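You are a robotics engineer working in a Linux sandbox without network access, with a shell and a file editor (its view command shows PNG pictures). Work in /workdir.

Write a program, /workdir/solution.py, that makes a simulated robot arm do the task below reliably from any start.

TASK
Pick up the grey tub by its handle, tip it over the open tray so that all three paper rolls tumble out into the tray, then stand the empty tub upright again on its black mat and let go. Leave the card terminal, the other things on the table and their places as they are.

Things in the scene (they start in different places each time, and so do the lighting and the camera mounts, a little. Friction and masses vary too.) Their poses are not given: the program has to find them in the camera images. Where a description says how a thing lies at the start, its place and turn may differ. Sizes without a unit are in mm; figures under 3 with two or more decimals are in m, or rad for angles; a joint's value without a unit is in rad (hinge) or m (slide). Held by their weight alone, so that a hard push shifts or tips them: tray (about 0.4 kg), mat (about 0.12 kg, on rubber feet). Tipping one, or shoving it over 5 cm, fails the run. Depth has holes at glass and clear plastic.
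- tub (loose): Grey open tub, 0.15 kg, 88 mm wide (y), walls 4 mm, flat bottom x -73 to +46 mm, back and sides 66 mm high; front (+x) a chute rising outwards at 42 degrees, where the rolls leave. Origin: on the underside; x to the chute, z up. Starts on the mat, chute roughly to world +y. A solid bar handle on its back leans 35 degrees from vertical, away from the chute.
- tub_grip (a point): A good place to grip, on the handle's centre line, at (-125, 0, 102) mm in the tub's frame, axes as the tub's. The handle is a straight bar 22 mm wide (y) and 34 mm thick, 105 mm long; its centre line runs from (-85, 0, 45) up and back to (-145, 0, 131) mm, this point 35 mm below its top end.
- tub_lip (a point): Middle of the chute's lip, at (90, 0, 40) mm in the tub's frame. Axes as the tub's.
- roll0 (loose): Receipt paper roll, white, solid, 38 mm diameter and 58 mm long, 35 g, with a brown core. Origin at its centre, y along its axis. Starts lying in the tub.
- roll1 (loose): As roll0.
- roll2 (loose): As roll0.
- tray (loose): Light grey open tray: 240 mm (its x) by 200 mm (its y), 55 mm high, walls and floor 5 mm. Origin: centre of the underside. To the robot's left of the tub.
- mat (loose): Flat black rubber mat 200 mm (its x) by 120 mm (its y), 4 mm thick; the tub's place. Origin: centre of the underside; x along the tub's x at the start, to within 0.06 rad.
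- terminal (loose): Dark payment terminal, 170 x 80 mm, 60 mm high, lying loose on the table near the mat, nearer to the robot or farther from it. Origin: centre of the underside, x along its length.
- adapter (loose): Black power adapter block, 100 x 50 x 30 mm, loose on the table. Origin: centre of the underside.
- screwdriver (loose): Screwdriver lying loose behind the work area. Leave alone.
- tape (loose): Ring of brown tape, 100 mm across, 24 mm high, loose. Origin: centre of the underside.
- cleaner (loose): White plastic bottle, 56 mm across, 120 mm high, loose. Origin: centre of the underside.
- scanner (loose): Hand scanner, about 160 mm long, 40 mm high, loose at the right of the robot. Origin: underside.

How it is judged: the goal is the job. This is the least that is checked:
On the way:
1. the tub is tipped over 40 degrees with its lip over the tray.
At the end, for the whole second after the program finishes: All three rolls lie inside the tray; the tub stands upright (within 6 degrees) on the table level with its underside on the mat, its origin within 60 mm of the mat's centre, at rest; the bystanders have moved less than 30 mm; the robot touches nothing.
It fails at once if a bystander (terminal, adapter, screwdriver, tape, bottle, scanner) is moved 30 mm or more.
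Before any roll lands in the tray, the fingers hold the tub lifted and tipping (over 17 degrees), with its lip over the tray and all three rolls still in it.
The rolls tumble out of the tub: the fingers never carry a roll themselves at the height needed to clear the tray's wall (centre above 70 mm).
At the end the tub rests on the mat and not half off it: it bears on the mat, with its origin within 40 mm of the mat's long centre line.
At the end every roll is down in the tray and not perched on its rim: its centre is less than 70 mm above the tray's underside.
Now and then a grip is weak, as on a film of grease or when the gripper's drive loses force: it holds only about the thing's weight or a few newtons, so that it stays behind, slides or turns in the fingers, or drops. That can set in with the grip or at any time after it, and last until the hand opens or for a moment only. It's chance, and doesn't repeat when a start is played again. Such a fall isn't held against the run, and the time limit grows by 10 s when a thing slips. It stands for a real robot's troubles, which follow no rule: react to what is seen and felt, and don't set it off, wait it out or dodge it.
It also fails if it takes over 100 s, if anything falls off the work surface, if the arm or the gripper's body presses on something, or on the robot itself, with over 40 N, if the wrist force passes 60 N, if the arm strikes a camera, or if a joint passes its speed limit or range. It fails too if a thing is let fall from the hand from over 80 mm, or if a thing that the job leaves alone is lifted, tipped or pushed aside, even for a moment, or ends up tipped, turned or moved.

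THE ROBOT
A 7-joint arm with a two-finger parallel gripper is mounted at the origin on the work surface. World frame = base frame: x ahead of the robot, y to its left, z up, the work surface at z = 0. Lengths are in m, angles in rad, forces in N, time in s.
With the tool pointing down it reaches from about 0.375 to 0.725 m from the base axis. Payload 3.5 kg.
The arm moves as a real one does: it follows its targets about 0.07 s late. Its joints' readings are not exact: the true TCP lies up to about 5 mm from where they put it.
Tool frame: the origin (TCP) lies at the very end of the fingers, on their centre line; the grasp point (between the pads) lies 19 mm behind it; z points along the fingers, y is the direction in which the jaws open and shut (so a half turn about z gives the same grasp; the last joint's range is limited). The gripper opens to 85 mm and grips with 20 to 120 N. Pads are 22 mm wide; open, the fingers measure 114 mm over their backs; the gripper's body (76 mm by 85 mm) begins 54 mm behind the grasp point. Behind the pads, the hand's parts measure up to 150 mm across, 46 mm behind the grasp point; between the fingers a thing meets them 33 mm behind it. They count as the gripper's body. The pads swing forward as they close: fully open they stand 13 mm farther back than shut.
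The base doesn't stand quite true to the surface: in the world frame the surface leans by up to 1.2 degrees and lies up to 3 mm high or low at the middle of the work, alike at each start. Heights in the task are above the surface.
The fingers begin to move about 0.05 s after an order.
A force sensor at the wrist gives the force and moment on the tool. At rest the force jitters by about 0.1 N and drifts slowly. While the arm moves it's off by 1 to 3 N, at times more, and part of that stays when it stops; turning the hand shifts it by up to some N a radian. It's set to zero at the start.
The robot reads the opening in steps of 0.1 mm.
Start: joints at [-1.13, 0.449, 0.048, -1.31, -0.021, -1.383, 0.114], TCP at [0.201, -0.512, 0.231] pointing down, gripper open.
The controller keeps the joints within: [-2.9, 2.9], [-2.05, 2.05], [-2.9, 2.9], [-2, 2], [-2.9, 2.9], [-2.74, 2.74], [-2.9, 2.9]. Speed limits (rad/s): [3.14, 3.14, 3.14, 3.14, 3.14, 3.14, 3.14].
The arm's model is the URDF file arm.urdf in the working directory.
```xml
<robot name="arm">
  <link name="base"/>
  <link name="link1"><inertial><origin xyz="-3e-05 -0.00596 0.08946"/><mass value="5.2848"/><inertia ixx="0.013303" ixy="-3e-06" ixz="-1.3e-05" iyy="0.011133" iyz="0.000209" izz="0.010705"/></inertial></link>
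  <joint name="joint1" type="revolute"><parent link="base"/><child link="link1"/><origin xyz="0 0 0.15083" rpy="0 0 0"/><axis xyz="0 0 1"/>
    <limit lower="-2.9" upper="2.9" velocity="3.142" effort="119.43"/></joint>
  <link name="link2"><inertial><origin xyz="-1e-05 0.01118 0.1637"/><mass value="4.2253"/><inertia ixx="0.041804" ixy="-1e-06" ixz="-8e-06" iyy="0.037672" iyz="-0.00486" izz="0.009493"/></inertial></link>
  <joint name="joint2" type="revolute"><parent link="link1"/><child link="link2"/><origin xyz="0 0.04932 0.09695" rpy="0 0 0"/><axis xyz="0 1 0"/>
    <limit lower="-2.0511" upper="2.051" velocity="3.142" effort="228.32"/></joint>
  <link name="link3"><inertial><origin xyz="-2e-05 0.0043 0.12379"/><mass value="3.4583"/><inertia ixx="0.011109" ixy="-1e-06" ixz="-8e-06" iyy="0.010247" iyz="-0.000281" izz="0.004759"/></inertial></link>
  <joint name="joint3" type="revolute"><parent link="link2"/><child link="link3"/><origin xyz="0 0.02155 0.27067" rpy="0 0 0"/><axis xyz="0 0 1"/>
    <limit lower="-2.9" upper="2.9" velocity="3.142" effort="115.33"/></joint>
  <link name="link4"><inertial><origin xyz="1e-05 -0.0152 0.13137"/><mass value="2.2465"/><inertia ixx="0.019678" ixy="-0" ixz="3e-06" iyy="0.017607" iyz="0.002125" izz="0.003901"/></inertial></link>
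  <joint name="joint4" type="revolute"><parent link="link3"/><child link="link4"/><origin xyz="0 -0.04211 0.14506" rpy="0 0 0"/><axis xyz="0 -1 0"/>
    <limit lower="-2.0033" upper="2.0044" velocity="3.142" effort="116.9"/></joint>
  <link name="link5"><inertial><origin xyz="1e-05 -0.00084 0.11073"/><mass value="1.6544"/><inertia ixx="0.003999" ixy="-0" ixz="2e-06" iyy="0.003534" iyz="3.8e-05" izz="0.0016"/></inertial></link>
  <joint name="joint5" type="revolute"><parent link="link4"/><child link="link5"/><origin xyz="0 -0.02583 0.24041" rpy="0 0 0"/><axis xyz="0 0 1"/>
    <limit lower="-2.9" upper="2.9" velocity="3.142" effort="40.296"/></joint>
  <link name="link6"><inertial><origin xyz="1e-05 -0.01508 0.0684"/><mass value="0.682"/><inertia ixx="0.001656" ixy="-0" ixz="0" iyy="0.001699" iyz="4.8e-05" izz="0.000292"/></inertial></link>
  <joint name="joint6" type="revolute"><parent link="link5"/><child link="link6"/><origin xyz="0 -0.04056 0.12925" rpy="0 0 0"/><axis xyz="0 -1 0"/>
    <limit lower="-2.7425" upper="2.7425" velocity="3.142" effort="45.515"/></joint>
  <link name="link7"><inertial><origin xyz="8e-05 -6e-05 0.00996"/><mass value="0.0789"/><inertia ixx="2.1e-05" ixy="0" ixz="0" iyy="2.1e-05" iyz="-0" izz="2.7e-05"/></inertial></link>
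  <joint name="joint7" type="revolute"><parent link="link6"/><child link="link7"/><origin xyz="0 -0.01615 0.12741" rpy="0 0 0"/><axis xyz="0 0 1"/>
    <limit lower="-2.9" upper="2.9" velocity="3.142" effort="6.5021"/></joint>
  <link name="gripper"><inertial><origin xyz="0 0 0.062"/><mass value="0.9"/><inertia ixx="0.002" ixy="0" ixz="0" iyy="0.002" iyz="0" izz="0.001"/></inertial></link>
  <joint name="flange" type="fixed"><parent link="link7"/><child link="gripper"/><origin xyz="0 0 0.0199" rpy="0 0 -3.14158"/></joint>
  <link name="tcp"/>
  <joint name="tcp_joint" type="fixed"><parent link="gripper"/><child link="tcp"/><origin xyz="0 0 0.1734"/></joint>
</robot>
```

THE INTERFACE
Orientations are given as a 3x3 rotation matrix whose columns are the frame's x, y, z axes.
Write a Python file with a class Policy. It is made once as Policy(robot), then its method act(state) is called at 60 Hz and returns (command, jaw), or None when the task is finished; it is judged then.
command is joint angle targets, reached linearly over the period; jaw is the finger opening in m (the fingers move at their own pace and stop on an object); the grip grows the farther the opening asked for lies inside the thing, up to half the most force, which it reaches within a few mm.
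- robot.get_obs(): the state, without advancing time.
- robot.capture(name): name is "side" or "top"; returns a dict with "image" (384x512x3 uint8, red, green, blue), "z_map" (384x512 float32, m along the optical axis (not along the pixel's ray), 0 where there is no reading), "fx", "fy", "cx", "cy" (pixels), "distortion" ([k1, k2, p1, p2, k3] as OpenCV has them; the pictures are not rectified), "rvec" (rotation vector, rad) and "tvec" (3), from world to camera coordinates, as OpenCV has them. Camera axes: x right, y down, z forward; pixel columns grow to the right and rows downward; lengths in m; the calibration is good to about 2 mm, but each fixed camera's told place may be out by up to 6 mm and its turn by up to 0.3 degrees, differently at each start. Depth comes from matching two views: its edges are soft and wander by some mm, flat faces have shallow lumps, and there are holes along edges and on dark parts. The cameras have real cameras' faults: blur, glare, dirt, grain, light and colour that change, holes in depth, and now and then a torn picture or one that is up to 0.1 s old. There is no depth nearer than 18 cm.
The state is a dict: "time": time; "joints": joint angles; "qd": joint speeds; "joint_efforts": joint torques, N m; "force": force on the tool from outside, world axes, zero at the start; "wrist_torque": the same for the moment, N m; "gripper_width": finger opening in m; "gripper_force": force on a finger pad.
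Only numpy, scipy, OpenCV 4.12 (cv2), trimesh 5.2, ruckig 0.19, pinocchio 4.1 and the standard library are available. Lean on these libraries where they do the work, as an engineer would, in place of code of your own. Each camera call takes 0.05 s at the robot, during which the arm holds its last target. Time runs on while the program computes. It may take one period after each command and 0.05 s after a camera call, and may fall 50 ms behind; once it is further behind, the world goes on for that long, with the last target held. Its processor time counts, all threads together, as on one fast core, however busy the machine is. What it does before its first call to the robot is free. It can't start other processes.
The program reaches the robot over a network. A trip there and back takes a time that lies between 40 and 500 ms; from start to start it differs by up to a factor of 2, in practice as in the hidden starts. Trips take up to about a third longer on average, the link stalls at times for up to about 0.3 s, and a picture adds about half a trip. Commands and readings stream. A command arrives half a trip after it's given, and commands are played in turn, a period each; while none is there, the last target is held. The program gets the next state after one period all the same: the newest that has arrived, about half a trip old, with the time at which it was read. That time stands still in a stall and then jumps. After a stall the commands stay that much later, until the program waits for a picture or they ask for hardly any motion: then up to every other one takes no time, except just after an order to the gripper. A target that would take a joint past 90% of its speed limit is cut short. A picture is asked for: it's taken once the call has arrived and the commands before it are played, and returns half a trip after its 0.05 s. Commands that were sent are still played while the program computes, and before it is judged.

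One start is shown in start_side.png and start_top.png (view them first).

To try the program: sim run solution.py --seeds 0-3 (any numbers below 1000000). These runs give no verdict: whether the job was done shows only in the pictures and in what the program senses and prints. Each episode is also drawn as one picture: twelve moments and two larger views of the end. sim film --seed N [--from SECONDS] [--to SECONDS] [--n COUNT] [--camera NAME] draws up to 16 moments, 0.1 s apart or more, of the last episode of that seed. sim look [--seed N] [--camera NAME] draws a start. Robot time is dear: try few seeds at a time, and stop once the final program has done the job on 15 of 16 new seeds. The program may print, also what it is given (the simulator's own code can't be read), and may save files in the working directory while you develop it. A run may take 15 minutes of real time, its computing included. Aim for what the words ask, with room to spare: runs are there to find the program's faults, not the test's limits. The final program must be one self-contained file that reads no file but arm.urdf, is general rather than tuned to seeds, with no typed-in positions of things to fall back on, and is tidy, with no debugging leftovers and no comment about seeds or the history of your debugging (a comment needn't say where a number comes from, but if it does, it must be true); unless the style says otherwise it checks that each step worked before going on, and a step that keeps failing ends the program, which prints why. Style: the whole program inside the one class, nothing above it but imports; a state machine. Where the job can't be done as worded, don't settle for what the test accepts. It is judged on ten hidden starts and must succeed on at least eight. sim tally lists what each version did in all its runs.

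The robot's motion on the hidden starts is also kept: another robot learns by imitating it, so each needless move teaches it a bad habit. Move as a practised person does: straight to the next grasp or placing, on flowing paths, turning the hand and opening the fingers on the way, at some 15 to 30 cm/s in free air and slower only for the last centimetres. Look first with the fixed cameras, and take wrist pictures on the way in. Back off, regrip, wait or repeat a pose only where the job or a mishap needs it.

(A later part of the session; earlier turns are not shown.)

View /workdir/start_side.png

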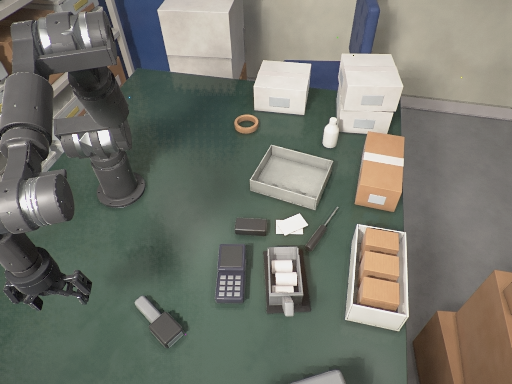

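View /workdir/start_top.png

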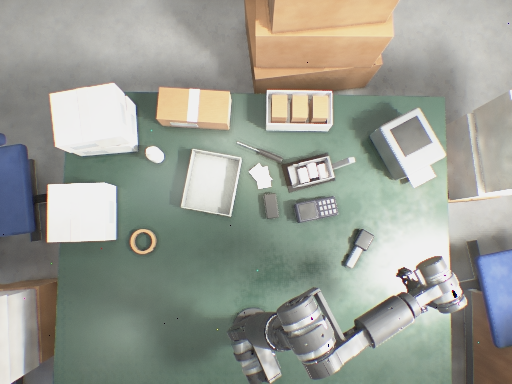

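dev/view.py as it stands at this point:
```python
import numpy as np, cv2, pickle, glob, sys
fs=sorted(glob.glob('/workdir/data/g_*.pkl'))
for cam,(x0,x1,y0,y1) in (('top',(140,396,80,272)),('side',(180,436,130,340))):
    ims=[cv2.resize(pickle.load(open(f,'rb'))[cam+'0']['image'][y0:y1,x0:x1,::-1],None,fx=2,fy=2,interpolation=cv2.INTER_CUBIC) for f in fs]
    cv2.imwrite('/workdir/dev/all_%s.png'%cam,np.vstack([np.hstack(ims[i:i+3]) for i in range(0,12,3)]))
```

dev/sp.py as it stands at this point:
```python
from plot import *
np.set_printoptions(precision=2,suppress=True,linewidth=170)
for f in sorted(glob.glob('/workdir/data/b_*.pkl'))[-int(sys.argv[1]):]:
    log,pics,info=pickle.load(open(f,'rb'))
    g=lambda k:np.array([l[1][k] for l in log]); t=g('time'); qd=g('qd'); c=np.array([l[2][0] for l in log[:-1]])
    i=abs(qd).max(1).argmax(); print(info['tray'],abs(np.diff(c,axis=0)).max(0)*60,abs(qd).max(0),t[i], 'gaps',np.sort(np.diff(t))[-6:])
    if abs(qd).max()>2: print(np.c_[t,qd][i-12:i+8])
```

Create /workdir/solution.py:
```python
from collections import deque
from types import SimpleNamespace

import cv2
import numpy as np
import pinocchio as pin
import trimesh
from scipy import ndimage
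from scipy.interpolate import CubicSpline
from scipy.spatial import cKDTree
from scipy.spatial.transform import Rotation


class Policy:
    """Pours the rolls from the tub into the tray and stands the tub back on its mat.

    A state machine: each state is a method that checks the step before it, may queue one
    motion and returns the next state.

        survey > reach > grip > pour > bring_back > release > back_off > inspect > done

    The wrist moment tells when the tub turns in the fingers. `assess` then looks at it and
    goes on, or has it put down (`haul`, `put_down`, `land`); `inspect` finds the tub again
    and picks up whatever is left of the job.

    Poses are in the table's frame: the base frame levelled to the surface. A tub's pitch is
    positive with the chute down. `hold` is the tool's pose in the tub's frame.
    """

    RATE = 60
    TIME_LIMIT = 90.0
    MAX_TRIES = {"survey": 4, "reach": 6, "assess": 8, "step_aside": 4}

    # Shapes as boxes: centre (mm), size (mm), pitch (degrees).
    TUB_BOXES = (
        ((-13.5, 0, 2), (119, 88, 4), 0), ((-71, 0, 33), (4, 88, 66), 0),
        ((-13.5, 42, 33), (119, 4, 66), 0), ((-13.5, -42, 33), (119, 4, 66), 0),
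        ((66.7, 0, 21.5), (60, 88, 4), -42),
        ((58.6, 42, 30.4), (60, 4, 28), -42), ((58.6, -42, 30.4), (60, 4, 28), -42),
        ((-115, 0, 88), (34, 22, 105), -35))
    TRAY_BOXES = (
        ((117.5, 0, 27.5), (5, 200, 55), 0), ((-117.5, 0, 27.5), (5, 200, 55), 0),
        ((0, 97.5, 27.5), (240, 5, 55), 0), ((0, -97.5, 27.5), (240, 5, 55), 0))
    TRAY_INSIDE = np.array([0.115, 0.095])
    TRAY_HEIGHT = 0.055
    MAT_HEIGHT = 0.004
    ROLL_VOLUME = 7.5e-5                        # of a lying roll and the space under it

    # Points of the tub.
    LIP = np.array([0.090, 0.0, 0.040])
    KNEE = np.array([0.046, 0.0, 0.0])          # where the chute leaves the bottom
    GRASP = np.array([-0.1335, 0.0, 0.1146])    # 20 mm down the handle, which clears the palm
    MASS_CENTRE = np.array([-0.010, 0.0, 0.025])

    # The hand.
    PAD_DEPTH = 0.019
    SENSOR = np.array([0.0, 0.0, -0.1734])
    HAND_CENTRE = np.array([0.0, 0.0, -0.100])
    HAND_MASS = 0.99                            # as the wrist sensor feels it
    OPEN, SHUT = 0.060, 0.0
    ARM_JOINTS = [0, 1, 3, 4, 5, 6]             # joint 3 rests, so a pose has one solution

    # Motion.
    KNOT = 0.05
    TOOL_SPEED, JOINT_SPEED = 0.32, 1.6
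    STANDOFF = 0.07
    CLEARANCE = 0.022
    LIP_INSET = 0.030                           # from the near wall, to leave the rolls room
    POUR_PITCH, STEEP_PITCH = np.radians(60), np.radians(75)
    HANG_PITCH = np.radians(55)                 # of a tub that swings freely from the fingers

    # Touch.
    ROLLS_MASS = 0.11
    MOMENT_SLACK = 0.06
    CONTACT_FORCE = 12.0
    GRIP_FORCE = 15.0

    # The height map of the area in front of the robot.
    MAP_ORIGIN, MAP_SHAPE, CELL = np.array([0.10, -0.64]), (160, 256), 0.005
    MIDDLE = np.array([0.5, 0.0, 0.0])

    # What a fit may change, in the thing's own frame: x, y, z, roll, pitch, yaw.
    STANDING, IN_HAND, FREE = [0, 1, 5], [0, 1, 2, 4], [0, 1, 2, 3, 4, 5]

    def __init__(self, robot):
        self.robot = robot
        self.arm = pin.buildModelFromUrdf("arm.urdf")
        self.kin = self.arm.createData()
        self.tcp = self.arm.getFrameId("tcp")
        self.tub_shape = self.make_shape(self.TUB_BOXES)
        self.tray_shape = self.make_shape(self.TRAY_BOXES)
        self.tub_stencils = [self.tub_stencil(a) for a in np.radians(np.arange(54, 127, 8))]
        self.tray_stencils = [self.tray_stencil(a) for a in np.radians(np.arange(-30, 31, 6))]
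        self.underside = np.array([(x, y, self.floor_height(x))
                                   for x in (*np.linspace(-0.073, 0.046, 7), 0.061, 0.076, 0.09)
                                   for y in np.linspace(-0.044, 0.044, 5)])
        self.cells = self.MAP_ORIGIN + self.CELL * (np.dstack(np.indices(self.MAP_SHAPE)) + 0.5)

        self.cameras = {}
        self.table = pin.SE3.Identity()
        self.home = self.tub = self.tray = self.hold = self.pour_pose = None
        self.start_heights = self.scenery = self.ground = None
        self.vantage = None

        self.state = self.q = None
        self.jaw = self.OPEN
        self.path = deque()
        self.guard = None
        self.forces = deque(maxlen=5)
        self.moments = deque(maxlen=14)
        self.mass = (0.0, 0.0)
        self.weighed = False
        self.loaded, self.poured, self.loose = True, False, False
        self.tries = dict.fromkeys(self.MAX_TRIES, 0)
        self.deadline = 0.0
        self.phase = "survey"

    def act(self, state):
        self.sense(state)
        alarm = self.guard and self.guard()
        if alarm:
            self.brake()
            self.guard, self.phase = None, alarm
        while not self.path:
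            if self.phase == "done":
                return None
            self.phase = self.enter(self.phase)
        self.q, self.jaw = self.path.popleft()
        return self.q, self.jaw

    def enter(self, phase):
        self.guard = None
        if phase in self.tries:
            self.tries[phase] += 1
            if self.tries[phase] > self.MAX_TRIES[phase]:
                return self.give_up(f"the step '{phase}' was needed too often")
        if self.state["time"] > self.TIME_LIMIT:
            return self.give_up("out of time")
        return getattr(self, phase)()

    @staticmethod
    def give_up(reason):
        print("Stopped:", reason)
        return "done"

    # ------------------------------------------------------------------ states of the job

    def survey(self):
        """Find the table, the tub, the tray and whatever is in the way."""
        shots = {name: self.robot.capture(name) for name in ("top", "side")}
        if not self.calibrate(shots):
            return "survey"
        views = [self.make_view(name, shot) for name, shot in shots.items()]
        heights = self.height_map(views[0])
        tub = self.match(heights, self.tub_stencils, self.MAT_HEIGHT)
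        tray = self.match(np.minimum(heights, 0.04), self.tray_stencils, 0.0)
        tubs = [self.refine(self.tub_shape, tub, [view], self.STANDING) for view in views]
        trays = [self.refine(self.tray_shape, tray, [view], self.STANDING) for view in views]
        for shape, poses in ((self.tub_shape, tubs), (self.tray_shape, trays)):
            if (np.linalg.norm(poses[0].translation - poses[1].translation) > 0.03
                    or not all(self.seen(shape, pose, [view]) for pose, view in zip(poses, views))):
                print("The cameras do not both show the tub and the tray.")
                return "survey"
        self.home = self.tub = pin.SE3.Interpolate(*tubs, 0.5)
        self.tray = pin.SE3.Interpolate(*trays, 0.5)
        for camera, pose in zip(self.cameras.values(), tubs):
            camera.pose.translation += self.tub.translation - pose.translation
        self.map_obstacles(heights)
        self.vantage = self.tool_pose(self.q)
        self.mass = (0.21, 0.32)
        return "reach"

    def reach(self):
        """Swing the hand over and slide it down the handle, in one move."""
        if not self.choose_grip():
            return self.give_up("the tub's handle cannot be reached the way it lies")
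        start, goal = self.tool_pose(self.q), self.tub * self.hold
        above = self.backed_off(goal)
        travel = 0.7 + np.linalg.norm(above.translation - start.translation) / 0.45
        t = self.timeline(travel + 0.4)
        poses = [self.between(start, above, across) * self.pose((0, 0, self.STANDOFF * down))
                 for across, down in zip(self.ease(t, 0, travel), self.ease(t, travel - 0.6, 1.0))]
        if not self.follow(poses, self.OPEN):
            return self.give_up("no path to the handle")
        self.guard = lambda: self.pressing() and "back_off"
        self.deadline = self.state["time"] + len(self.path) / self.RATE + 2.5
        return "grip"

    def grip(self):
        """Close the fingers until they are felt to have the handle."""
        if self.holding() and self.state["gripper_force"] > 2 * self.GRIP_FORCE:
            self.weighed = self.loose = False
            return "pour" if self.loaded else "bring_back"
        if self.state["time"] > self.deadline or self.state["gripper_width"] < 0.012:
            print("No firm grip on the handle.")
            return self.let_go()
        self.path.append((self.q, self.SHUT))
        return "grip"

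    def pour(self):
        """Lift, carry low to the tray and tip the tub about its lip."""
        start, goal = self.held_coords(self.LIP), self.coords(self.pour_pose, self.LIP)
        lift, travel = self.carry_times(start, goal, self.LIP)
        kept = start[4] if self.over_tray(start) else 0.0
        tip_from = max(lift - 0.4 + travel - 0.7, 0.0)
        t = self.timeline(tip_from + 2.3)
        route = start + np.outer(self.ease(t, lift - 0.4, travel), goal - start)
        route[:, 4] = (start[4] + (kept - start[4]) * self.ease(t, 0, lift)
                       + (goal[4] - kept) * self.ease(t, tip_from, 2.3))
        route[:, 2] = start[2] + (self.fly_over(route, self.LIP) - start[2]) * self.ease(t, 0, lift)
        if not self.carry(route, self.LIP):
            return "put_down"
        self.watch_load()
        return "emptied"

    def emptied(self):
        if not self.holding():
            return "assess"
        self.loaded, self.poured = False, True
        self.mass = (self.empty_mass(),) * 2
        return "haul" if self.loose else "bring_back"

    def bring_back(self):
        """Level the tub on the way back and stand it where it stood."""
        start, goal = self.held_coords(self.KNEE), self.coords(self.home, self.KNEE)
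        lift, travel = self.carry_times(start, goal, self.KNEE)
        leave = max(lift - 0.4, 0.4 * start[4])
        down = max(leave + travel - 0.45, 1.3 * start[4])
        t = self.timeline(down + 0.95)
        route = start + np.outer(self.ease(t, leave, travel), goal - start)
        route[:, 4] = start[4] * (1 - self.ease(t, 0, 0.6 + start[4]))
        route[:, 2] = start[2] + (self.fly_over(route, self.KNEE) - start[2]) * self.ease(t, 0, lift)
        route[:, 2] += (goal[2] - route[:, 2]) * self.ease(t, down, 0.95)
        if not self.carry(route, self.KNEE):
            return "haul"
        self.watch_load()
        self.tub = self.home
        return "let_go"

    def let_go(self):
        self.deadline = self.state["time"] + 3.0
        return "release"

    def release(self):
        """Open the fingers until they are felt to be off the handle."""
        if self.state["gripper_width"] > 0.026 and self.jaw == self.OPEN:
            return "back_off"
        if self.state["time"] > self.deadline:
            return self.give_up("the fingers do not open")
        self.path.append((self.q, self.OPEN))
        return "release"

    def back_off(self):
        """Draw the hand off the handle."""
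        start = self.tool_pose(self.q)
        for share in (1.0, 0.6, 0.3):
            steps = share * self.ease(self.timeline(0.7), 0, 0.7)
            if self.follow([self.between(start, self.backed_off(start), s) for s in steps], self.OPEN):
                break
        return "inspect"

    def inspect(self):
        """See how the tub stands and where the rolls are, and do what is left to do."""
        views = self.look("top")
        tub = self.refine(self.tub_shape, self.tub, views, self.STANDING)
        if not self.seen(self.tub_shape, tub, views) or self.fill(tub, views[0]) is None:
            views += self.look("side")
            tub = self.find_tub(views)
        fill = None if tub is None else self.fill(tub, views[0])
        if fill is None:
            return "step_aside"
        self.tub = tub
        self.loaded = fill > 0.1 or not (self.poured or self.rolls_in_tray(views[0]) >= 3)
        offset = self.home.actInv(tub)
        placed = (np.all(np.abs(offset.translation[:2]) < (0.025, 0.015))
                  and offset.rotation[0, 0] > 0.97 and tub.rotation[2, 2] > 0.997)
        if self.loaded or not placed:
            self.mass = (0.14, 0.32) if fill > 0.1 else (0.11, 0.19)
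            return "reach"
        count = self.rolls_in_tray(views[0])
        if count < 3:
            return self.give_up(f"the tub is empty and back, but {count} rolls show in the tray")
        print("Done: three rolls in the tray, the empty tub on its mat.")
        return "done"

    # ------------------------------------------------------------------ states after a mishap

    def assess(self):
        """The load feels wrong: see how the tub sits in the fingers, if it does."""
        views = self.look("top", "side")
        if not self.holding():
            print("The tub has left the fingers.")
            self.jaw = self.OPEN
            return "step_aside"
        tool = self.tool_pose(self.q)
        tub = self.find_held_tub(tool, views)
        self.hold = tub.actInv(tool)
        lip = self.coords(tub, self.LIP)
        lever = (tub.act(self.MASS_CENTRE) - tub.act(self.GRASP))[:2]
        load = 9.81 * self.mass[0] * np.dot(lever, (np.cos(lip[3]), np.sin(lip[3])))
        moment, per_kg = self.wrist_moment(self.state, np.zeros(7))
        self.loose = (load < 0.1 or moment - self.mass[0] * per_kg < -0.35 * load
                      or self.state["gripper_force"] < self.GRIP_FORCE)
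        print(f"The tub is pitched {np.degrees(lip[4]):.0f} degrees; the grip is",
              "loose." if self.loose else "firm.")
        if not self.loaded:
            return "haul" if self.loose else "bring_back"
        return "put_down" if self.loose and not self.over_tray(lip) else "pour"

    def haul(self):
        """Take the empty tub to the mat the way it hangs, which even a weak grip can do."""
        start = self.held_coords(self.KNEE)
        goal = self.landing_start(self.coords(self.home, self.KNEE), self.HANG_PITCH)
        self.tub = self.home
        if np.linalg.norm(goal[:2] - start[:2]) < 0.04:
            return "land"
        lift, travel = self.carry_times(start, goal, self.KNEE)
        lift += 0.5
        t = self.timeline(lift - 0.3 + travel)
        route = start + np.outer(self.ease(t, lift - 0.3, travel), goal - start)
        route[:, 4] = start[4] + (goal[4] - start[4]) * self.ease(t, 0, lift)
        route[:, 2] = start[2] + (self.fly_over(route, self.KNEE) - start[2]) * self.ease(t, 0, lift)
        if not self.carry(route, self.KNEE):
            return "put_down"
        self.guard = lambda: (self.pressing() or not self.holding()) and "assess"
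        return "land"

    def put_down(self):
        """Slide the tub, nose on the table so that the rolls stay in, to the nearest free spot."""
        start = self.held_coords(self.KNEE)
        spot = self.free_spot(start)
        if spot is None:
            return self.give_up("no room to put the tub down")
        self.tub = self.pose_at(spot, self.KNEE)
        shift = (self.landing_start(spot, start[4]) - start) * (1, 1, 0, 0, 0, 0)
        distance = np.linalg.norm(shift)
        if distance > 0.01:
            duration = 0.6 + distance / 0.15
            self.carry(start + np.outer(self.ease(self.timeline(duration), 0, duration), shift), self.KNEE)
        return "land"

    def land(self):
        """Stand the tub on its nose and lay it back; it turns in the fingers as far as it must."""
        start, goal = self.held_coords(self.KNEE), self.coords(self.tub, self.KNEE)
        gap = start[2] - self.resting_height(start[4]) - self.MAT_HEIGHT - 0.003
        sink = 0.4 + abs(gap) / 0.06
        lay_from, lay = sink - 0.4, 0.8 + 1.6 * abs(start[4])
        t = self.timeline(lay_from + lay)
        laid = self.ease(t, lay_from, lay)
        route = start + np.outer(laid, goal - start)
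        route[:, 2] = (self.resting_height(route[:, 4]) + self.MAT_HEIGHT + 0.003
                       + gap * (1 - self.ease(t, 0, sink)))
        lean = np.arctan2(self.hold.rotation[0, 2], -self.hold.rotation[2, 2])
        for final_lean in np.radians((25, 15, 5, -5, -15)):
            turns = max(lean - final_lean, 0.0) * laid ** 2
            poses = [self.pose_at(c, self.KNEE) * self.turn_about_grasp(a) * self.hold
                     for c, a in zip(route, turns)]
            if self.solve(self.backed_off(poses[-1])) is not None and self.follow(poses, self.SHUT):
                self.guard = lambda: (self.pressing() or not self.holding()) and "let_go"
                return "let_go"
        return self.give_up("no path to put the tub down")

    def step_aside(self):
        """Clear the cameras' view, going up and back to where the arm started."""
        start = self.tool_pose(self.q)
        distance = np.linalg.norm(self.vantage.translation - start.translation)
        if distance > 0.01:
            travel = 0.9 + distance / 0.45
            t = self.timeline(0.3 + travel)
            rise = max(0.28 - start.translation[2], 0.03) * self.ease(t, 0, 0.8)
            for share in (1.0, 0.5, 0.0):
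                poses = [self.between(self.pose((0, 0, share * up)) * start, self.vantage, across)
                         for up, across in zip(rise, self.ease(t, 0.3, travel))]
                if self.follow(poses, self.OPEN):
                    break
        return "inspect"

    # ------------------------------------------------------------------ touch

    def sense(self, state):
        before, self.state = self.state, state
        if before is None:
            self.q = np.array(state["joints"])
        elif state["time"] > before["time"]:
            self.forces.append(np.linalg.norm(state["force"]))
            qdd = (state["qd"] - before["qd"]) / (state["time"] - before["time"])
            if self.guard == self.load_alarm and np.abs(qdd).max() < 8.0 and self.airborne():
                self.moments.append((*self.wrist_moment(state, qdd), state["gripper_force"]))

    def wrist_moment(self, state, qdd):
        """The load's chute-down moment at the wrist, and what a kilogram of tub should give."""
        pin.forwardKinematics(self.arm, self.kin, state["joints"], state["qd"], qdd)
        rotation = pin.updateFramePlacement(self.arm, self.kin, self.tcp).rotation
        spin = pin.getFrameVelocity(self.arm, self.kin, self.tcp).angular
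        push = pin.getFrameClassicalAcceleration(self.arm, self.kin, self.tcp)
        points = np.array([self.HAND_CENTRE, self.hold.actInv(self.MASS_CENTRE)])
        pull = (-9.81 * rotation[2] - push.linear - np.cross(push.angular, points)
                - np.cross(spin, np.cross(spin, points)))
        hand, per_kg = np.cross(points - self.SENSOR, pull)[:, 1]
        return state["wrist_torque"] @ rotation[:, 1] - self.HAND_MASS * hand, per_kg

    def holding(self):
        return 0.015 < self.state["gripper_width"] < 0.030

    def pressing(self):
        return len(self.forces) > 0 and np.median(self.forces) > self.CONTACT_FORCE

    def felt_tub(self):
        return self.tool_pose(self.state["joints"]) * self.hold.inverse()

    def airborne(self):
        tub = self.felt_tub()
        return (self.underside @ tub.rotation[2]).min() + tub.translation[2] > self.MAT_HEIGHT + 0.008

    def empty_mass(self):
        return max(self.mass[0] - self.ROLLS_MASS, 0.11)

    def watch_load(self):
        self.moments.clear()
        self.guard = self.load_alarm

    def load_alarm(self):
        """The state to break off to if the tub is lost, turns in the fingers or hits something."""
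        if not self.holding():
            return "assess"
        if self.pressing():
            return "let_go" if self.phase == "let_go" and self.at_home() else "assess"
        if self.loose or len(self.moments) < self.moments.maxlen:
            return None
        moment, per_kg, grip = np.transpose(self.moments)
        tipped = self.felt_tub().rotation[2, 0] < -0.2
        lightest = self.empty_mass() if self.loaded and tipped else self.mass[0]
        least = np.minimum(lightest * per_kg, self.mass[1] * per_kg)
        if np.mean(moment < least - self.MOMENT_SLACK) > 0.8 or np.median(grip) < self.GRIP_FORCE:
            return None if self.phase == "let_go" and self.at_home() else "assess"
        if not self.weighed and not tipped:
            self.mass = (np.clip(np.median(moment / per_kg), *self.mass),) * 2
            self.weighed = True
        return None

    def at_home(self):
        return np.linalg.norm(self.felt_tub().translation - self.home.translation) < 0.025

    # ------------------------------------------------------------------ geometry

    @staticmethod
    def pose(position, yaw=0.0, pitch=0.0, roll=0.0):
        return pin.SE3(pin.rpy.rpyToMatrix(roll, pitch, yaw), np.array(position, float))

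    @staticmethod
    def between(a, b, share):
        turn = pin.exp3(share * pin.log3(a.rotation.T @ b.rotation))
        return pin.SE3(a.rotation @ turn, a.translation + share * (b.translation - a.translation))

    @staticmethod
    def coords(tub, point):
        """A tub's pose as the place of one of its points, then its yaw, pitch and roll."""
        roll, pitch, yaw = pin.rpy.matrixToRpy(tub.rotation)
        return np.r_[tub.act(point), (yaw + np.pi / 2) % (2 * np.pi) - np.pi / 2, pitch, roll]

    def pose_at(self, coords, point):
        return self.pose(coords[:3], *coords[3:]) * self.pose(-point)

    def held_coords(self, point):
        return self.coords(self.tool_pose(self.q) * self.hold.inverse(), point)

    def backed_off(self, tool):
        return tool * self.pose((0, 0, -self.STANDOFF))

    def turn_about_grasp(self, angle):
        return self.pose(self.GRASP, pitch=angle) * self.pose(-self.GRASP)

    def floor_height(self, x):
        """Height of the tub's underside at x, in its own frame."""
        return np.maximum(x - self.KNEE[0], 0.0) * self.LIP[2] / (self.LIP[0] - self.KNEE[0])

    def resting_height(self, pitch):
        """Height of the knee when the tub rests on a flat surface at this pitch."""
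        x, _, z = (self.underside - self.KNEE).T
        return (np.multiply.outer(np.sin(pitch), x) - np.multiply.outer(np.cos(pitch), z)).max(-1)

    def over_tray(self, lip):
        return np.all(np.abs(self.tray.actInv(lip[:3])[:2]) < self.TRAY_INSIDE)

    def landing_start(self, spot, pitch):
        """A pitched tub lands a little ahead of its spot, so that its nose trails and cannot jam."""
        ahead = 0.03 * np.clip(pitch / self.HANG_PITCH, 0.0, 1.0)
        return spot + (ahead * np.cos(spot[3]), ahead * np.sin(spot[3]), 0, 0, pitch, 0)

    def free_spot(self, start):
        """The nearest place for the tub to stand that its nose can slide to."""
        shifts = 0.01 * (np.indices((31, 31)).reshape(2, -1).T - 15)
        level = np.r_[start[:2], self.MAT_HEIGHT, start[3], 0, 0]
        level[:2] -= (self.landing_start(level, start[4]) - level)[:2]
        body = self.moved(self.pose_at(level, self.KNEE), self.underside)
        nose = self.moved(self.pose_at(start, self.KNEE), self.underside)
        passable = np.maximum(nose[:, 2], self.look_up(self.ground, nose)) + 0.012
        for shift in shifts[np.argsort(np.linalg.norm(shifts, axis=1))]:
            sweep = nose[:, :2] + np.linspace(0, 1, 12)[:, None, None] * shift
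            if (np.all(self.look_up(self.ground, body[:, :2] + shift) < body[:, 2] + 0.01)
                    and np.all(self.look_up(self.ground, sweep) < passable)):
                return level + (*shift, 0, 0, 0, 0)
        return None

    # ------------------------------------------------------------------ planning

    def choose_grip(self):
        """Pick the hand's lean on the handle and the way to pour so that the arm reaches it all."""
        pitch = self.STEEP_PITCH if self.poured else self.POUR_PITCH
        for veers in ((0, 10, -10), (20, -20, 30, -30, 45)):
            for lean in np.radians((25, 15, 5, -5, -15)):
                self.hold = self.pose(self.GRASP, pitch=np.pi - lean) * self.pose((0, 0, self.PAD_DEPTH))
                tools = [tub * self.hold for tub in (self.tub, self.home)]
                if any(self.solve(t) is None or self.solve(self.backed_off(t)) is None for t in tools):
                    continue
                if not self.loaded:
                    return True
                for veer in np.radians(veers):
                    along, across = np.array([-np.sin(veer), np.cos(veer)]), abs(np.sin(veer))
                    back = (self.TRAY_INSIDE[1] - self.LIP_INSET - 0.03 * across) / along[1]
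                    lip = self.tray * self.pose((*(-back * along), self.TRAY_HEIGHT + self.CLEARANCE),
                                                np.pi / 2 + veer)
                    stages = [lip * self.pose((0, 0, rise), pitch=share * pitch) * self.pose(-self.LIP)
                              for share, rise in ((0, 0.04), (0.3, 0.02), (0.6, 0.01), (1, 0))]
                    if all(self.solve(tub * self.hold) is not None for tub in stages):
                        self.pour_pose = stages[-1]
                        return True
        return False

    def carry_times(self, start, goal, point):
        """Time to lift the tub clear, and time to take it across."""
        rise = abs(self.fly_over(start[None], point)[0] - start[2])
        return 0.5 + 5 * rise, 0.9 + np.linalg.norm(goal[:2] - start[:2]) / 0.4

    def fly_over(self, route, point):
        """A smooth height for the tub's `point` along a route, low but clear of everything."""
        turns = Rotation.from_euler("ZYX", route[:, 3:]).as_matrix()
        hull = (self.underside - point) @ turns.transpose(0, 2, 1)
        below = np.maximum(self.look_up(self.ground, hull[..., :2] + route[:, None, :2]), 0.01)
        need = (below + self.CLEARANCE - hull[..., 2]).max(1)
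        t = self.KNOT * np.arange(len(route))
        arches = need - 0.12 * np.subtract.outer(t, t) ** 2
        return ndimage.gaussian_filter1d(arches.max(1), 0.12 / self.KNOT, mode="nearest")

    def timeline(self, duration):
        return self.KNOT * np.arange(np.ceil(duration / self.KNOT) + 1)

    @staticmethod
    def ease(t, start, duration):
        """Minimum-jerk step from 0 to 1. Steps that overlap in time make one flowing move."""
        u = np.clip((t - start) / duration, 0.0, 1.0)
        return u ** 3 * (10 - 15 * u + 6 * u * u)

    def tool_pose(self, q):
        pin.forwardKinematics(self.arm, self.kin, q)
        return self.table.actInv(pin.updateFramePlacement(self.arm, self.kin, self.tcp))

    def solve(self, tool, q=None, spare=0.1):
        """Joints for a tool pose, `spare` inside their limits and short of a straight elbow."""
        q = np.array(self.q if q is None else q)
        for _ in range(40):
            error = pin.log6(self.tool_pose(q).actInv(tool)).vector
            if np.linalg.norm(error) < 2e-5:
                inside = np.all(np.abs(q) < self.arm.upperPositionLimit - 0.02 - spare / 2)
                return q if inside and q[3] < -0.3 - spare else None
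            jacobian = pin.computeFrameJacobian(self.arm, self.kin, q, self.tcp)[:, self.ARM_JOINTS]
            step = np.linalg.solve(jacobian.T @ jacobian + 1e-6 * np.eye(6), jacobian.T @ error)
            q[self.ARM_JOINTS] += step * min(1.0, 0.3 / np.abs(step).max())
        return None

    def carry(self, route, point):
        return self.follow([self.pose_at(c, point) * self.hold for c in route], self.SHUT)

    def follow(self, poses, jaw):
        """Queue a move through tool poses a knot apart, slowed wherever it would be too fast."""
        knots = [self.q]
        for pose in poses[1:]:
            knots.append(self.solve(pose, knots[-1], spare=0.0))
            if knots[-1] is None:
                return False
        strides = np.linalg.norm(np.diff([p.translation for p in poses], axis=0), axis=1)
        turns = np.abs(np.diff(knots, axis=0)).max(1)
        steps = (self.KNOT ** 4 + (strides / self.TOOL_SPEED) ** 4 + (turns / self.JOINT_SPEED) ** 4) ** 0.25
        times = np.r_[0, np.cumsum(steps)]
        ticks = np.linspace(0, times[-1], int(np.ceil(times[-1] * self.RATE)) + 1)[1:]
        self.path.extend((q, jaw) for q in CubicSpline(times, knots, bc_type="clamped")(ticks))
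        return True

    def brake(self):
        """Come to a stop along the queued path."""
        ahead = np.array([self.q] + [q for q, _ in self.path])
        self.path.clear()
        for index in np.minimum(np.cumsum(np.linspace(1, 0, 12)), len(ahead) - 1):
            low, high = ahead[int(index)], ahead[int(np.ceil(index))]
            self.path.append((low + index % 1 * (high - low), self.jaw))

    # ------------------------------------------------------------------ cameras and maps

    @staticmethod
    def moved(pose, points):
        return points @ pose.rotation.T + pose.translation

    def calibrate(self, shots):
        """Level each camera to the table it sees; their mean lean is the table's own."""
        leans = []
        for name, shot in shots.items():
            lens = np.array([[shot["fx"], 0, shot["cx"]], [0, shot["fy"], shot["cy"]], [0, 0, 1]])
            distortion, depth = np.array(shot["distortion"]), shot["z_map"]
            pixels = np.dstack(np.indices(depth.shape, np.float32)[::-1]).reshape(-1, 1, 2)
            rays = cv2.undistortPoints(pixels, lens, distortion).reshape(*depth.shape, 2)
            rays = np.dstack([rays, np.ones_like(depth)])
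            told = pin.SE3(pin.exp3(np.array(shot["rvec"])), np.array(shot["tvec"])).inverse()
            points = self.moved(told, (rays * depth[..., None])[::2, ::2].reshape(-1, 3)) - self.MIDDLE
            points = points[np.all(np.abs(points) < (0.3, 0.45, 0.03), axis=1)]
            if len(points) < 1000:
                print(f"The {name} camera does not show the table.")
                return False
            basis, flat = np.c_[points[:, :2], np.ones(len(points))], slice(None)
            for limit in (0.015, 0.008, 0.006, 0.006):
                plane = np.linalg.lstsq(basis[flat], points[flat, 2], rcond=None)[0]
                flat = np.abs(basis @ plane - points[:, 2]) < limit
            leans.append(plane[:2])
            self.cameras[name] = SimpleNamespace(lens=lens, distortion=distortion, rays=rays,
                                                 pose=self.surface(*plane).actInv(told))
        self.table = self.surface(*np.mean(leans, axis=0), 0.0)
        return True

    def surface(self, slope_x, slope_y, height):
        return self.pose(self.MIDDLE + (0, 0, height), 0, -slope_x, slope_y) * self.pose(-self.MIDDLE)

    def look(self, *names):
        shots = {name: self.robot.capture(name) for name in names}
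        self.state = self.robot.get_obs()
        return [self.make_view(name, shot) for name, shot in shots.items()]

    def make_view(self, name, shot):
        """A picture as points, with those marked that are neither table, scenery nor robot."""
        camera, depth = self.cameras[name], shot["z_map"]
        points = self.moved(camera.pose, camera.rays * depth[..., None])
        x, y, z = points.transpose(2, 0, 1)
        far = self.MAP_ORIGIN + self.CELL * np.array(self.MAP_SHAPE)
        valid = ((depth > 0) & (z > -0.03) & (x > self.MAP_ORIGIN[0]) & (x < far[0])
                 & (y > self.MAP_ORIGIN[1]) & (y < far[1]))
        robot = valid & (z > 0.05)
        robot[robot] = self.on_robot(points[robot])
        valid &= ~ndimage.binary_dilation(robot, iterations=2)
        raised = valid & (z > 0.012)
        if self.scenery is not None:
            raised[raised] = z[raised] > self.look_up(self.scenery, points[raised])
        nearest = cv2.erode(np.where(depth > 0, depth, 9).astype(np.float32), np.ones((3, 3), np.uint8))
        return SimpleNamespace(camera=camera, depth=depth, nearest=nearest,
                               points=points, valid=valid, raised=raised)

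    def on_robot(self, points):
        x, y, z = np.abs(self.moved(self.tool_pose(self.q).inverse(), points) + (0, 0, 0.15)).T
        hand = (z < 0.10) & (x < 0.055) & (y < 0.085)
        fingers = (z < 0.155) & (x < 0.018) & (y < 0.065)
        return hand | fingers | (points[:, 2] > 0.3) | (np.hypot(*points[:, :2].T) < 0.2)

    def cell_of(self, points):
        index = np.floor((points[..., :2] - self.MAP_ORIGIN) / self.CELL).astype(int)
        return tuple(np.moveaxis(np.clip(index, 0, np.array(self.MAP_SHAPE) - 1), -1, 0))

    def look_up(self, grid, points):
        return grid[self.cell_of(points)]

    def height_map(self, view):
        points = view.points[view.valid]
        index = np.ravel_multi_index(self.cell_of(points), self.MAP_SHAPE)
        total, count = (cv2.GaussianBlur(np.bincount(index, weights, np.prod(self.MAP_SHAPE))
                                         .reshape(self.MAP_SHAPE).astype(np.float32), (0, 0), 1.0)
                        for weights in (np.minimum(points[:, 2], 0.16), None))
        return total / (count + 1e-3)

    def cells_in(self, pose):
        return (self.cells - pose.translation[:2]) @ pose.rotation[:2, :2]

    def map_obstacles(self, heights):
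        """`scenery` is what stays put, for the eyes; `ground` is what the tub has to clear."""
        self.start_heights = heights
        x, y = self.cells_in(self.tub).transpose(2, 0, 1)
        own = (((np.abs(x - 0.008) < 0.1) & (np.abs(y) < 0.062))
               | ((np.abs(x + 0.12) < 0.065) & (np.abs(y) < 0.035)))
        things = ndimage.maximum_filter(np.where(own, 0, heights), 5)
        outside = (np.abs(self.cells_in(self.tray)) - self.TRAY_INSIDE).max(-1)
        self.scenery = np.where(np.abs(outside) < 0.012, self.TRAY_HEIGHT, things) + 0.008
        self.ground = np.maximum(things, self.TRAY_HEIGHT * (outside < 0.015))

    def rolls_in_tray(self, view):
        """Counted by the volume that has appeared, so that rolls on top of each other count too."""
        inside = np.all(np.abs(self.cells_in(self.tray)) < self.TRAY_INSIDE + 0.005, axis=-1)
        gain = (self.height_map(view) - self.start_heights)[inside]
        return int(round(gain[gain > 0.008].sum() * self.CELL ** 2 / self.ROLL_VOLUME))

    def fill(self, tub, view):
        """The share of the tub's floor that rolls cover, or None if too little of it shows."""
        x, y, z = self.moved(tub.inverse(), view.points[view.valid]).T
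        above = (z - self.floor_height(x))[(np.abs(x - 0.005) < 0.062) & (np.abs(y) < 0.024) & (z < 0.06)]
        above = above[above > -0.015]
        return np.mean(above > 0.025) if len(above) > 150 else None

    # ------------------------------------------------------------------ finding things

    @staticmethod
    def make_shape(boxes):
        mesh = trimesh.util.concatenate([
            trimesh.creation.box(np.array(size) / 1000, trimesh.transformations.compose_matrix(
                angles=(0, np.radians(pitch), 0), translate=np.array(centre) / 1000))
            for centre, size, pitch in boxes])
        points, faces = trimesh.sample.sample_surface(mesh, 12000, seed=0)
        return SimpleNamespace(points=np.array(points), normals=np.array(mesh.face_normals[faces]),
                               tree=cKDTree(points))

    def stencil_grid(self, yaw):
        grid = self.CELL * (np.dstack(np.indices((77, 77))) - 38)
        return (grid @ self.pose((0, 0, 0), yaw).rotation[:2, :2]).transpose(2, 0, 1)

    def tub_stencil(self, yaw):
        """The loaded tub as the height map shows it, and the cells that count."""
        x, y = self.stencil_grid(yaw)
        body = np.maximum(np.abs(x - 0.0085) - 0.0815, np.abs(y) - 0.044)
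        handle = np.maximum(np.abs(x + 0.114) - 0.045, np.abs(y) - 0.011)
        heights = np.where(handle < 0, np.minimum(-0.018 - 1.2 * x, 0.135), 0.04 * (body < 0))
        return yaw, ndimage.gaussian_filter(heights, 1), np.minimum(body, handle) < 0.02

    def tray_stencil(self, yaw):
        """The tray's thin rim, which the depth camera shows at about half its height."""
        rim = (np.abs(self.stencil_grid(yaw).T).transpose(1, 0, 2) - self.TRAY_INSIDE - 0.0025).max(-1)
        return yaw, ndimage.gaussian_filter(0.03 * (np.abs(rim) < 0.005), 1), (rim < 0.012) & (rim > -0.06)

    def match(self, heights, stencils, z):
        """The pose of the stencil that best matches the height map."""
        found = []
        for yaw, stencil, mask in stencils:
            stencil, mask = (stencil * mask).astype(np.float32), mask.astype(np.float32)
            misfit = (cv2.matchTemplate(heights ** 2, mask, cv2.TM_CCORR)
                      - 2 * cv2.matchTemplate(heights, stencil, cv2.TM_CCORR)) / np.sum(stencil ** 2)
            least, _, (column, row), _ = cv2.minMaxLoc(misfit)
            found.append((least, yaw, *self.cells[row + len(mask) // 2, column + len(mask) // 2]))
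        _, yaw, x, y = min(found)
        return self.pose((x, y, z), yaw)

    @staticmethod
    def align(shape, poses, points, freedom, scales):
        """Robust point-to-plane ICP, for many starting poses at once."""
        turns = np.array([pose.rotation for pose in poses])
        places = np.array([pose.translation for pose in poses])
        damping = np.diag((1.0, 1.0, 1.0, 0.005, 0.005, 0.005))[np.ix_(freedom, freedom)]
        for scale in scales:
            local = (points - places[:, None]) @ turns
            gap, index = shape.tree.query(local, distance_upper_bound=3 * scale)
            index = np.minimum(index, len(shape.points) - 1)
            normals = shape.normals[index]
            errors = np.sum((local - shape.points[index]) * normals, axis=-1, keepdims=True)
            jacobian = np.concatenate([normals, np.cross(local, normals)], axis=-1)[..., freedom]
            weighted = (jacobian / (1 + (gap[..., None] / scale) ** 2)).transpose(0, 2, 1)
            steps = np.zeros((len(poses), 6))
            steps[:, freedom] = np.linalg.solve(weighted @ jacobian + damping, weighted @ errors)[..., 0]
            places += (turns @ steps[:, :3, None])[..., 0]
            turns = turns @ Rotation.from_rotvec(steps[:, 3:]).as_matrix()
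        return [pin.SE3(turn, place) for turn, place in zip(turns, places)]

    def refine(self, shape, pose, views, freedom):
        points = np.vstack([view.points[view.raised] for view in views])
        points = points[np.linalg.norm(points - pose.translation, axis=1) < 0.23]
        if shape is self.tub_shape:
            x, y, _ = self.moved(pose.inverse(), points).T
            points = points[(np.abs(x) > 0.06) | (np.abs(y) > 0.033)]      # without the rolls
        return self.align(shape, [pose], points, freedom, [0.008] * 3 + [0.004] * 5)[0]

    def evidence(self, shape, pose, views):
        """How many of a shape's points the cameras see in place, and how many they see through."""
        points, normals = self.moved(pose, shape.points[:1000]), shape.normals[:1000] @ pose.rotation.T
        hits = misses = 0
        for view in views:
            camera = view.camera
            facing = np.sum((camera.pose.translation - points) * normals, axis=1) > 0.2
            local = self.moved(camera.pose.inverse(), points[facing])
            pixels = cv2.projectPoints(local, np.zeros(3), np.zeros(3), camera.lens, camera.distortion)[0]
            pixel = tuple(np.clip(np.rint(pixels[:, 0, ::-1]), 0, np.array(view.depth.shape) - 1).astype(int).T)
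            hits += np.sum(view.raised[pixel] & (np.abs(view.depth[pixel] - local[:, 2]) < 0.012))
            misses += np.sum((view.nearest[pixel] > local[:, 2] + 0.025) & (view.depth[pixel] > 0))
        return hits, misses + np.sum(points[:, 2] < -0.008)

    def seen(self, shape, pose, views):
        hits, misses = self.evidence(shape, pose, views)
        return hits > 20 and misses < 0.3 * hits

    def best_fit(self, guesses, points, views, freedom):
        sample = points[::len(points) // 300 + 1]
        fits = self.align(self.tub_shape, guesses, sample, freedom, np.geomspace(0.025, 0.005, 12))
        scores = [np.dot((1, -2), self.evidence(self.tub_shape, fit, views)) for fit in fits]
        return self.refine(self.tub_shape, fits[np.argmax(scores)], views, freedom)

    def find_tub(self, views):
        """The tub's pose wherever and however it lies, or None."""
        points = np.vstack([view.points[view.raised] for view in views])
        if len(points) < 200:
            return None
        sample = points[::len(points) // 500 + 1]
        crowd = max(cKDTree(sample).query_ball_point(sample, 0.1), key=len)
        centre = sample[crowd].mean(0)
        guesses = [self.pose(centre, yaw, *tilt) * self.pose((0.03, 0, -0.05))
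                   for yaw in np.radians(np.arange(0, 360, 20))
                   for tilt in np.radians(((0, 0), (25, 0), (50, 0), (-50, 0), (0, 90), (0, -90)))]
        tub = self.best_fit(guesses, points[np.linalg.norm(points - centre, axis=1) < 0.2], views, self.FREE)
        if tub.rotation[2, 2] > 0.995 and tub.translation[2] < 0.012:
            level = self.pose((*tub.translation[:2], self.MAT_HEIGHT), self.coords(tub, self.KNEE)[3])
            tub = self.refine(self.tub_shape, level, views, self.STANDING)
        hits, misses = self.evidence(self.tub_shape, tub, views)
        return tub if hits > 90 and misses < 0.15 * hits else None

    def find_held_tub(self, tool, views):
        """The tub's pose in the fingers. Unseen, it is taken to have swung as far as it could."""
        tub = tool * self.hold.inverse()
        pitches = np.radians(np.arange(-10, 80, 5)) - self.coords(tub, self.KNEE)[4]
        guesses = [tub * self.turn_about_grasp(pitch) for pitch in pitches]
        points = np.vstack([view.points[view.raised] for view in views])
        points = points[np.linalg.norm(points - tool.translation, axis=1) < 0.25]
        fit = self.best_fit(guesses, points, views, self.IN_HAND)
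        slide = np.linalg.norm(fit.act(self.GRASP) - tub.act(self.GRASP))
        if self.seen(self.tub_shape, fit, views) and slide < 0.04:
            return fit
        for guess in guesses[2:]:
            if (self.moved(guess, self.underside)[:, 2].min() < self.MAT_HEIGHT
                    or self.coords(guess, self.KNEE)[4] > self.HANG_PITCH - 0.01):
                return guess
```

```bash
cd /workdir; cat > dev/offline.py <<'E'
import sys,pickle,glob,time,numpy as np
sys.path.insert(0,'/workdir'); from solution import Policy
np.set_printoptions(precision=3,suppress=True,linewidth=190)
class R:
    def __init__(s,p,st): s.p=p;s.st=st
    def capture(s,n): return s.p[n]
    def get_obs(s): return s.st
def sets():
    for f in sorted(glob.glob('/workdir/data/g_*.pkl')):
        d=pickle.load(open(f,'rb')); yield {'top':d['top0'],'side':d['side0']},d['state'],None,None
    for f in sorted(glob.glob('/workdir/data/b_*.pkl')):
        log,pics,info=pickle.load(open(f,'rb')); yield dict(zip(('top','side'),pics['0'])),log[0][1],dict(zip(('top','side'),pics['1'])),log
if __name__=='__main__':
  for p,st,end,log in sets():
    r=R(p,st);P=Policy(r);P.sense(st);t0=time.process_time();n=P.survey();t1=time.process_time()
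    if n!='reach': print('FAIL');continue
    v=[P.make_view(k,p[k]) for k in p]
    ev=[np.array(P.evidence(sh,po,[x])) for sh,po in((P.tub_shape,P.tub),(P.tray_shape,P.tray)) for x in v]
    fl=P.fill(P.tub,v[0]);t2=time.process_time()
    n=P.reach();t3=time.process_time();T=[len(P.path)/60];P.q=P.path[-1][0];P.path.clear()
    n2=P.pour();T.append(len(P.path)/60);P.q=P.path[-1][0];P.path.clear();t4=time.process_time()
    n3=P.bring_back();T.append(len(P.path)/60)
    print(P.coords(P.tub,np.zeros(3))[[0,1,3]],P.coords(P.tray,np.zeros(3))[[0,1,3]],*ev,'fill %.2f'%fl,'lean %.0f'%np.degrees(np.arcsin(P.hold.rotation[0,2])),'veer %.0f'%np.degrees(P.coords(P.pour_pose,P.LIP)[3]-np.pi/2-P.coords(P.tray,P.LIP)[3]),n2,n3,np.round(T,1),'cpu %.2f %.2f %.2f'%(t1-t0,t3-t2,t4-t3))
    if end:
        r.p=end;r.st=log[-1][1];P.q=r.st['joints'];P.poured=True;v=P.look('top','side');t=P.refine(P.tub_shape,P.tub,v[:1],P.STANDING)
        g=(P.height_map(v[0])-P.start_heights)[np.all(np.abs(P.cells_in(P.tray)) < P.TRAY_INSIDE + 0.005, axis=-1)]
        t0=time.process_time();ft=P.find_tub(v);t1=time.process_time()
        print('     end',P.home.actInv(t).translation,P.evidence(P.tub_shape,t,v[:1]),P.fill(t,v[0]),g[g>.008].sum()*25e-6/7.5e-5,None if ft is None else (P.home.actInv(ft).translation,P.evidence(P.tub_shape,ft,v)),'%.1f'%(t1-t0),P.inspect())
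E
OMP_NUM_THREADS=1 python3 dev/offline.py 2>&1 | sed 's/np.int64//g'
```

```text
New file created successfully at /workdir/solution.py
```

```text
[ 0.464 -0.317  1.671] [ 0.615  0.144 -0.17 ] [82 15] [152   1] [0 5] [0 2] fill 0.85 lean 5 veer 0 emptied let_go [2.  3.8 3.1] cpu 0.20 0.01 0.01
[ 0.578 -0.293  1.47 ] [0.476 0.13  0.265] [176   4] [102   1] [ 0 16] [ 8 14] fill 0.80 lean 5 veer -0 emptied let_go [2.3 3.7 2.9] cpu 0.20 0.01 0.01
[ 0.621 -0.295  1.329] [0.413 0.27  0.04 ] [225   0] [95  0] [0 6] [0 8] fill 0.86 lean -5 veer 0 emptied let_go [2.4 4.3 3.5] cpu 0.17 0.01 0.01
[ 0.539 -0.319  1.568] [ 0.564  0.246 -0.232] [82 10] [85  1] [ 0 10] [2 2] fill 0.76 lean 5 veer 0 emptied let_go [2.2 4.1 3.4] cpu 0.22 0.01 0.01
[ 0.446 -0.216  1.242] [ 0.45   0.337 -0.122] [87 13] [269   8] [0 8] [ 3 11] fill 0.80 lean 25 veer -0 emptied let_go [1.9 4.1 3.3] cpu 0.25 0.01 0.01
[ 0.644 -0.21   1.421] [ 0.596  0.234 -0.262] [210   4] [66  5] [0 6] [0 7] fill 0.82 lean 5 veer 0 emptied let_go [2.6 3.7 3. ] cpu 0.23 0.01 0.01
[ 0.409 -0.137  1.4  ] [ 0.416  0.24  -0.077] [74 10] [269   4] [0 2] [0 3] fill 0.78 lean 25 veer 0 emptied let_go [2.  3.4 2.7] cpu 0.16 0.01 0.01
[ 0.395 -0.335  1.497] [ 0.562  0.229 -0.238] [83 12] [244   5] [0 4] [0 1] fill 0.77 lean 25 veer 0 emptied let_go [1.7 4.2 3.5] cpu 0.15 0.00 0.01
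[ 0.453 -0.287  1.457] [0.512 0.26  0.172] [97 13] [294   5] [0 3] [1 6] fill 0.85 lean 25 veer -0 emptied let_go [1.9 4.  3.3] cpu 0.15 0.00 0.01
[ 0.486 -0.24   1.764] [0.641 0.234 0.172] [75  6] [58  3] [0 5] [ 0 28] fill 0.80 lean 15 veer -0 emptied let_go [2.2 3.9 3.2] cpu 0.16 0.01 0.01
[ 0.641 -0.151  1.742] [ 0.568  0.205 -0.208] [126   8] [63 12] [ 0 12] [0 2] fill 0.76 lean -5 veer 0 emptied let_go [2.8 3.5 2.8] cpu 0.16 0.01 0.01
[ 0.441 -0.148  1.344] [ 0.369  0.288 -0.272] [83  6] [251   3] [0 4] [1 7] fill 0.82 lean 25 veer 20 emptied let_go [2.  3.7 3. ] cpu 0.17 0.01 0.01
[ 0.539 -0.319  1.568] [ 0.564  0.246 -0.232] [82 10] [85  1] [ 0 10] [2 2] fill 0.76 lean 5 veer 0 emptied let_go [2.2 4.1 3.4] cpu 0.15 0.01 0.01
Done: three rolls in the tray, the empty tub on its mat.
     end [ 0.004 -0.004  0.   ] ((168), (13)) 0.0 2.847246 None 0.9 done
[ 0.578 -0.293  1.47 ] [0.476 0.13  0.265] [176   4] [102   1] [ 0 16] [ 8 14] fill 0.80 lean 5 veer -0 emptied let_go [2.3 3.7 2.9] cpu 0.17 0.01 0.01
Done: three rolls in the tray, the empty tub on its mat.
     end [0.002 0.004 0.   ] ((187), (3)) 0.0 2.9659247 (array([ 0.811, -0.16 ,  0.174]), ((424), (52))) 0.9 done
[ 0.464 -0.317  1.671] [ 0.615  0.144 -0.17 ] [82 15] [152   1] [0 5] [0 2] fill 0.85 lean 5 veer 0 emptied let_go [2.  3.8 3.1] cpu 0.22 0.01 0.01
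Done: three rolls in the tray, the empty tub on its mat.
     end [0.005 0.004 0.   ] ((109), (9)) 0.011940298507462687 3.145417 None 1.1 done
[ 0.621 -0.295  1.329] [0.413 0.27  0.04 ] [225   0] [95  0] [0 6] [0 8] fill 0.86 lean -5 veer 0 emptied let_go [2.4 4.3 3.5] cpu 0.20 0.01 0.01
Done: three rolls in the tray, the empty tub on its mat.
     end [0.002 0.001 0.   ] ((266), (1)) 0.0 2.651589 None 1.3 done
[ 0.542 -0.211  1.78 ] [0.522 0.145 0.151] [96 10] [66 11] [ 0 11] [ 0 11] fill 0.76 lean 5 veer -0 emptied let_go [2.4 3.4 2.7] cpu 0.22 0.01 0.01
Done: three rolls in the tray, the empty tub on its mat.
     end [0.002 0.002 0.   ] ((123), (9)) 0.0 2.8551311 None 1.1 done
[ 0.549 -0.225  1.642] [0.526 0.189 0.221] [104   7] [76  1] [0 9] [0 6] fill 0.76 lean 15 veer 0 emptied let_go [2.3 3.5 2.8] cpu 0.21 0.01 0.01
Done: three rolls in the tray, the empty tub on its mat.
     end [0.002 0.003 0.   ] ((107), (13)) 0.0 2.8952734 None 0.9 done
[ 0.449 -0.288  1.864] [0.475 0.255 0.073] [84 16] [67  2] [ 0 19] [0 7] fill 0.81 lean 15 veer 0 emptied let_go [2.  4.  3.3] cpu 0.18 0.01 0.01
Done: three rolls in the tray, the empty tub on its mat.
     end [0.002 0.    0.   ] ((104), (11)) 0.006600660066006601 2.9152124 None 1.2 done
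[ 0.483 -0.27   1.46 ] [ 0.531  0.328 -0.265] [98  9] [297   3] [ 0 11] [0 4] fill 0.84 lean 25 veer 0 emptied let_go [2.  4.3 3.6] cpu 0.20 0.01 0.01
Done: three rolls in the tray, the empty tub on its mat.
     end [0.    0.002 0.   ] ((131), (9)) 0.0 3.0355535 None 1.2 done
[ 0.569 -0.268  1.785] [ 0.489  0.314 -0.082] [84 15] [71  0] [0 7] [0 6] fill 0.79 lean -5 veer 0 emptied let_go [2.4 4.2 3.5] cpu 0.21 0.01 0.01
Done: three rolls in the tray, the empty tub on its mat.
     end [0.002 0.005 0.   ] ((107), (12)) 0.0 2.6505654 (array([ 0.691, -0.401,  0.182]), ((411), (55))) 1.3 done
[ 0.543 -0.282  1.624] [ 0.537  0.223 -0.074] [100   3] [79  0] [ 0 11] [1 8] fill 0.81 lean 5 veer 0 emptied let_go [2.2 3.9 3.2] cpu 0.22 0.01 0.01
Done: three rolls in the tray, the empty tub on its mat.
     end [0.001 0.004 0.   ] ((131), (7)) 0.0 2.817452 None 1.4 done
[ 0.457 -0.296  1.588] [ 0.602  0.162 -0.274] [73 12] [180   5] [0 7] [0 4] fill 0.83 lean 15 veer -0 emptied let_go [1.9 3.8 3.1] cpu 0.23 0.01 0.01
Done: three rolls in the tray, the empty tub on its mat.
     end [ 0.005 -0.003  0.   ] ((92), (10)) 0.0 3.4013245 None 0.9 done
[ 0.359 -0.317  1.611] [ 0.579  0.194 -0.248] [99 14] [285   6] [0 5] [0 2] fill 0.85 lean 25 veer -0 emptied let_go [1.6 4.  3.4] cpu 0.14 0.00 0.01
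Done: three rolls in the tray, the empty tub on its mat.
     end [0.    0.002 0.   ] ((148), (6)) 0.04895104895104895 3.017904 None 0.9 done
```

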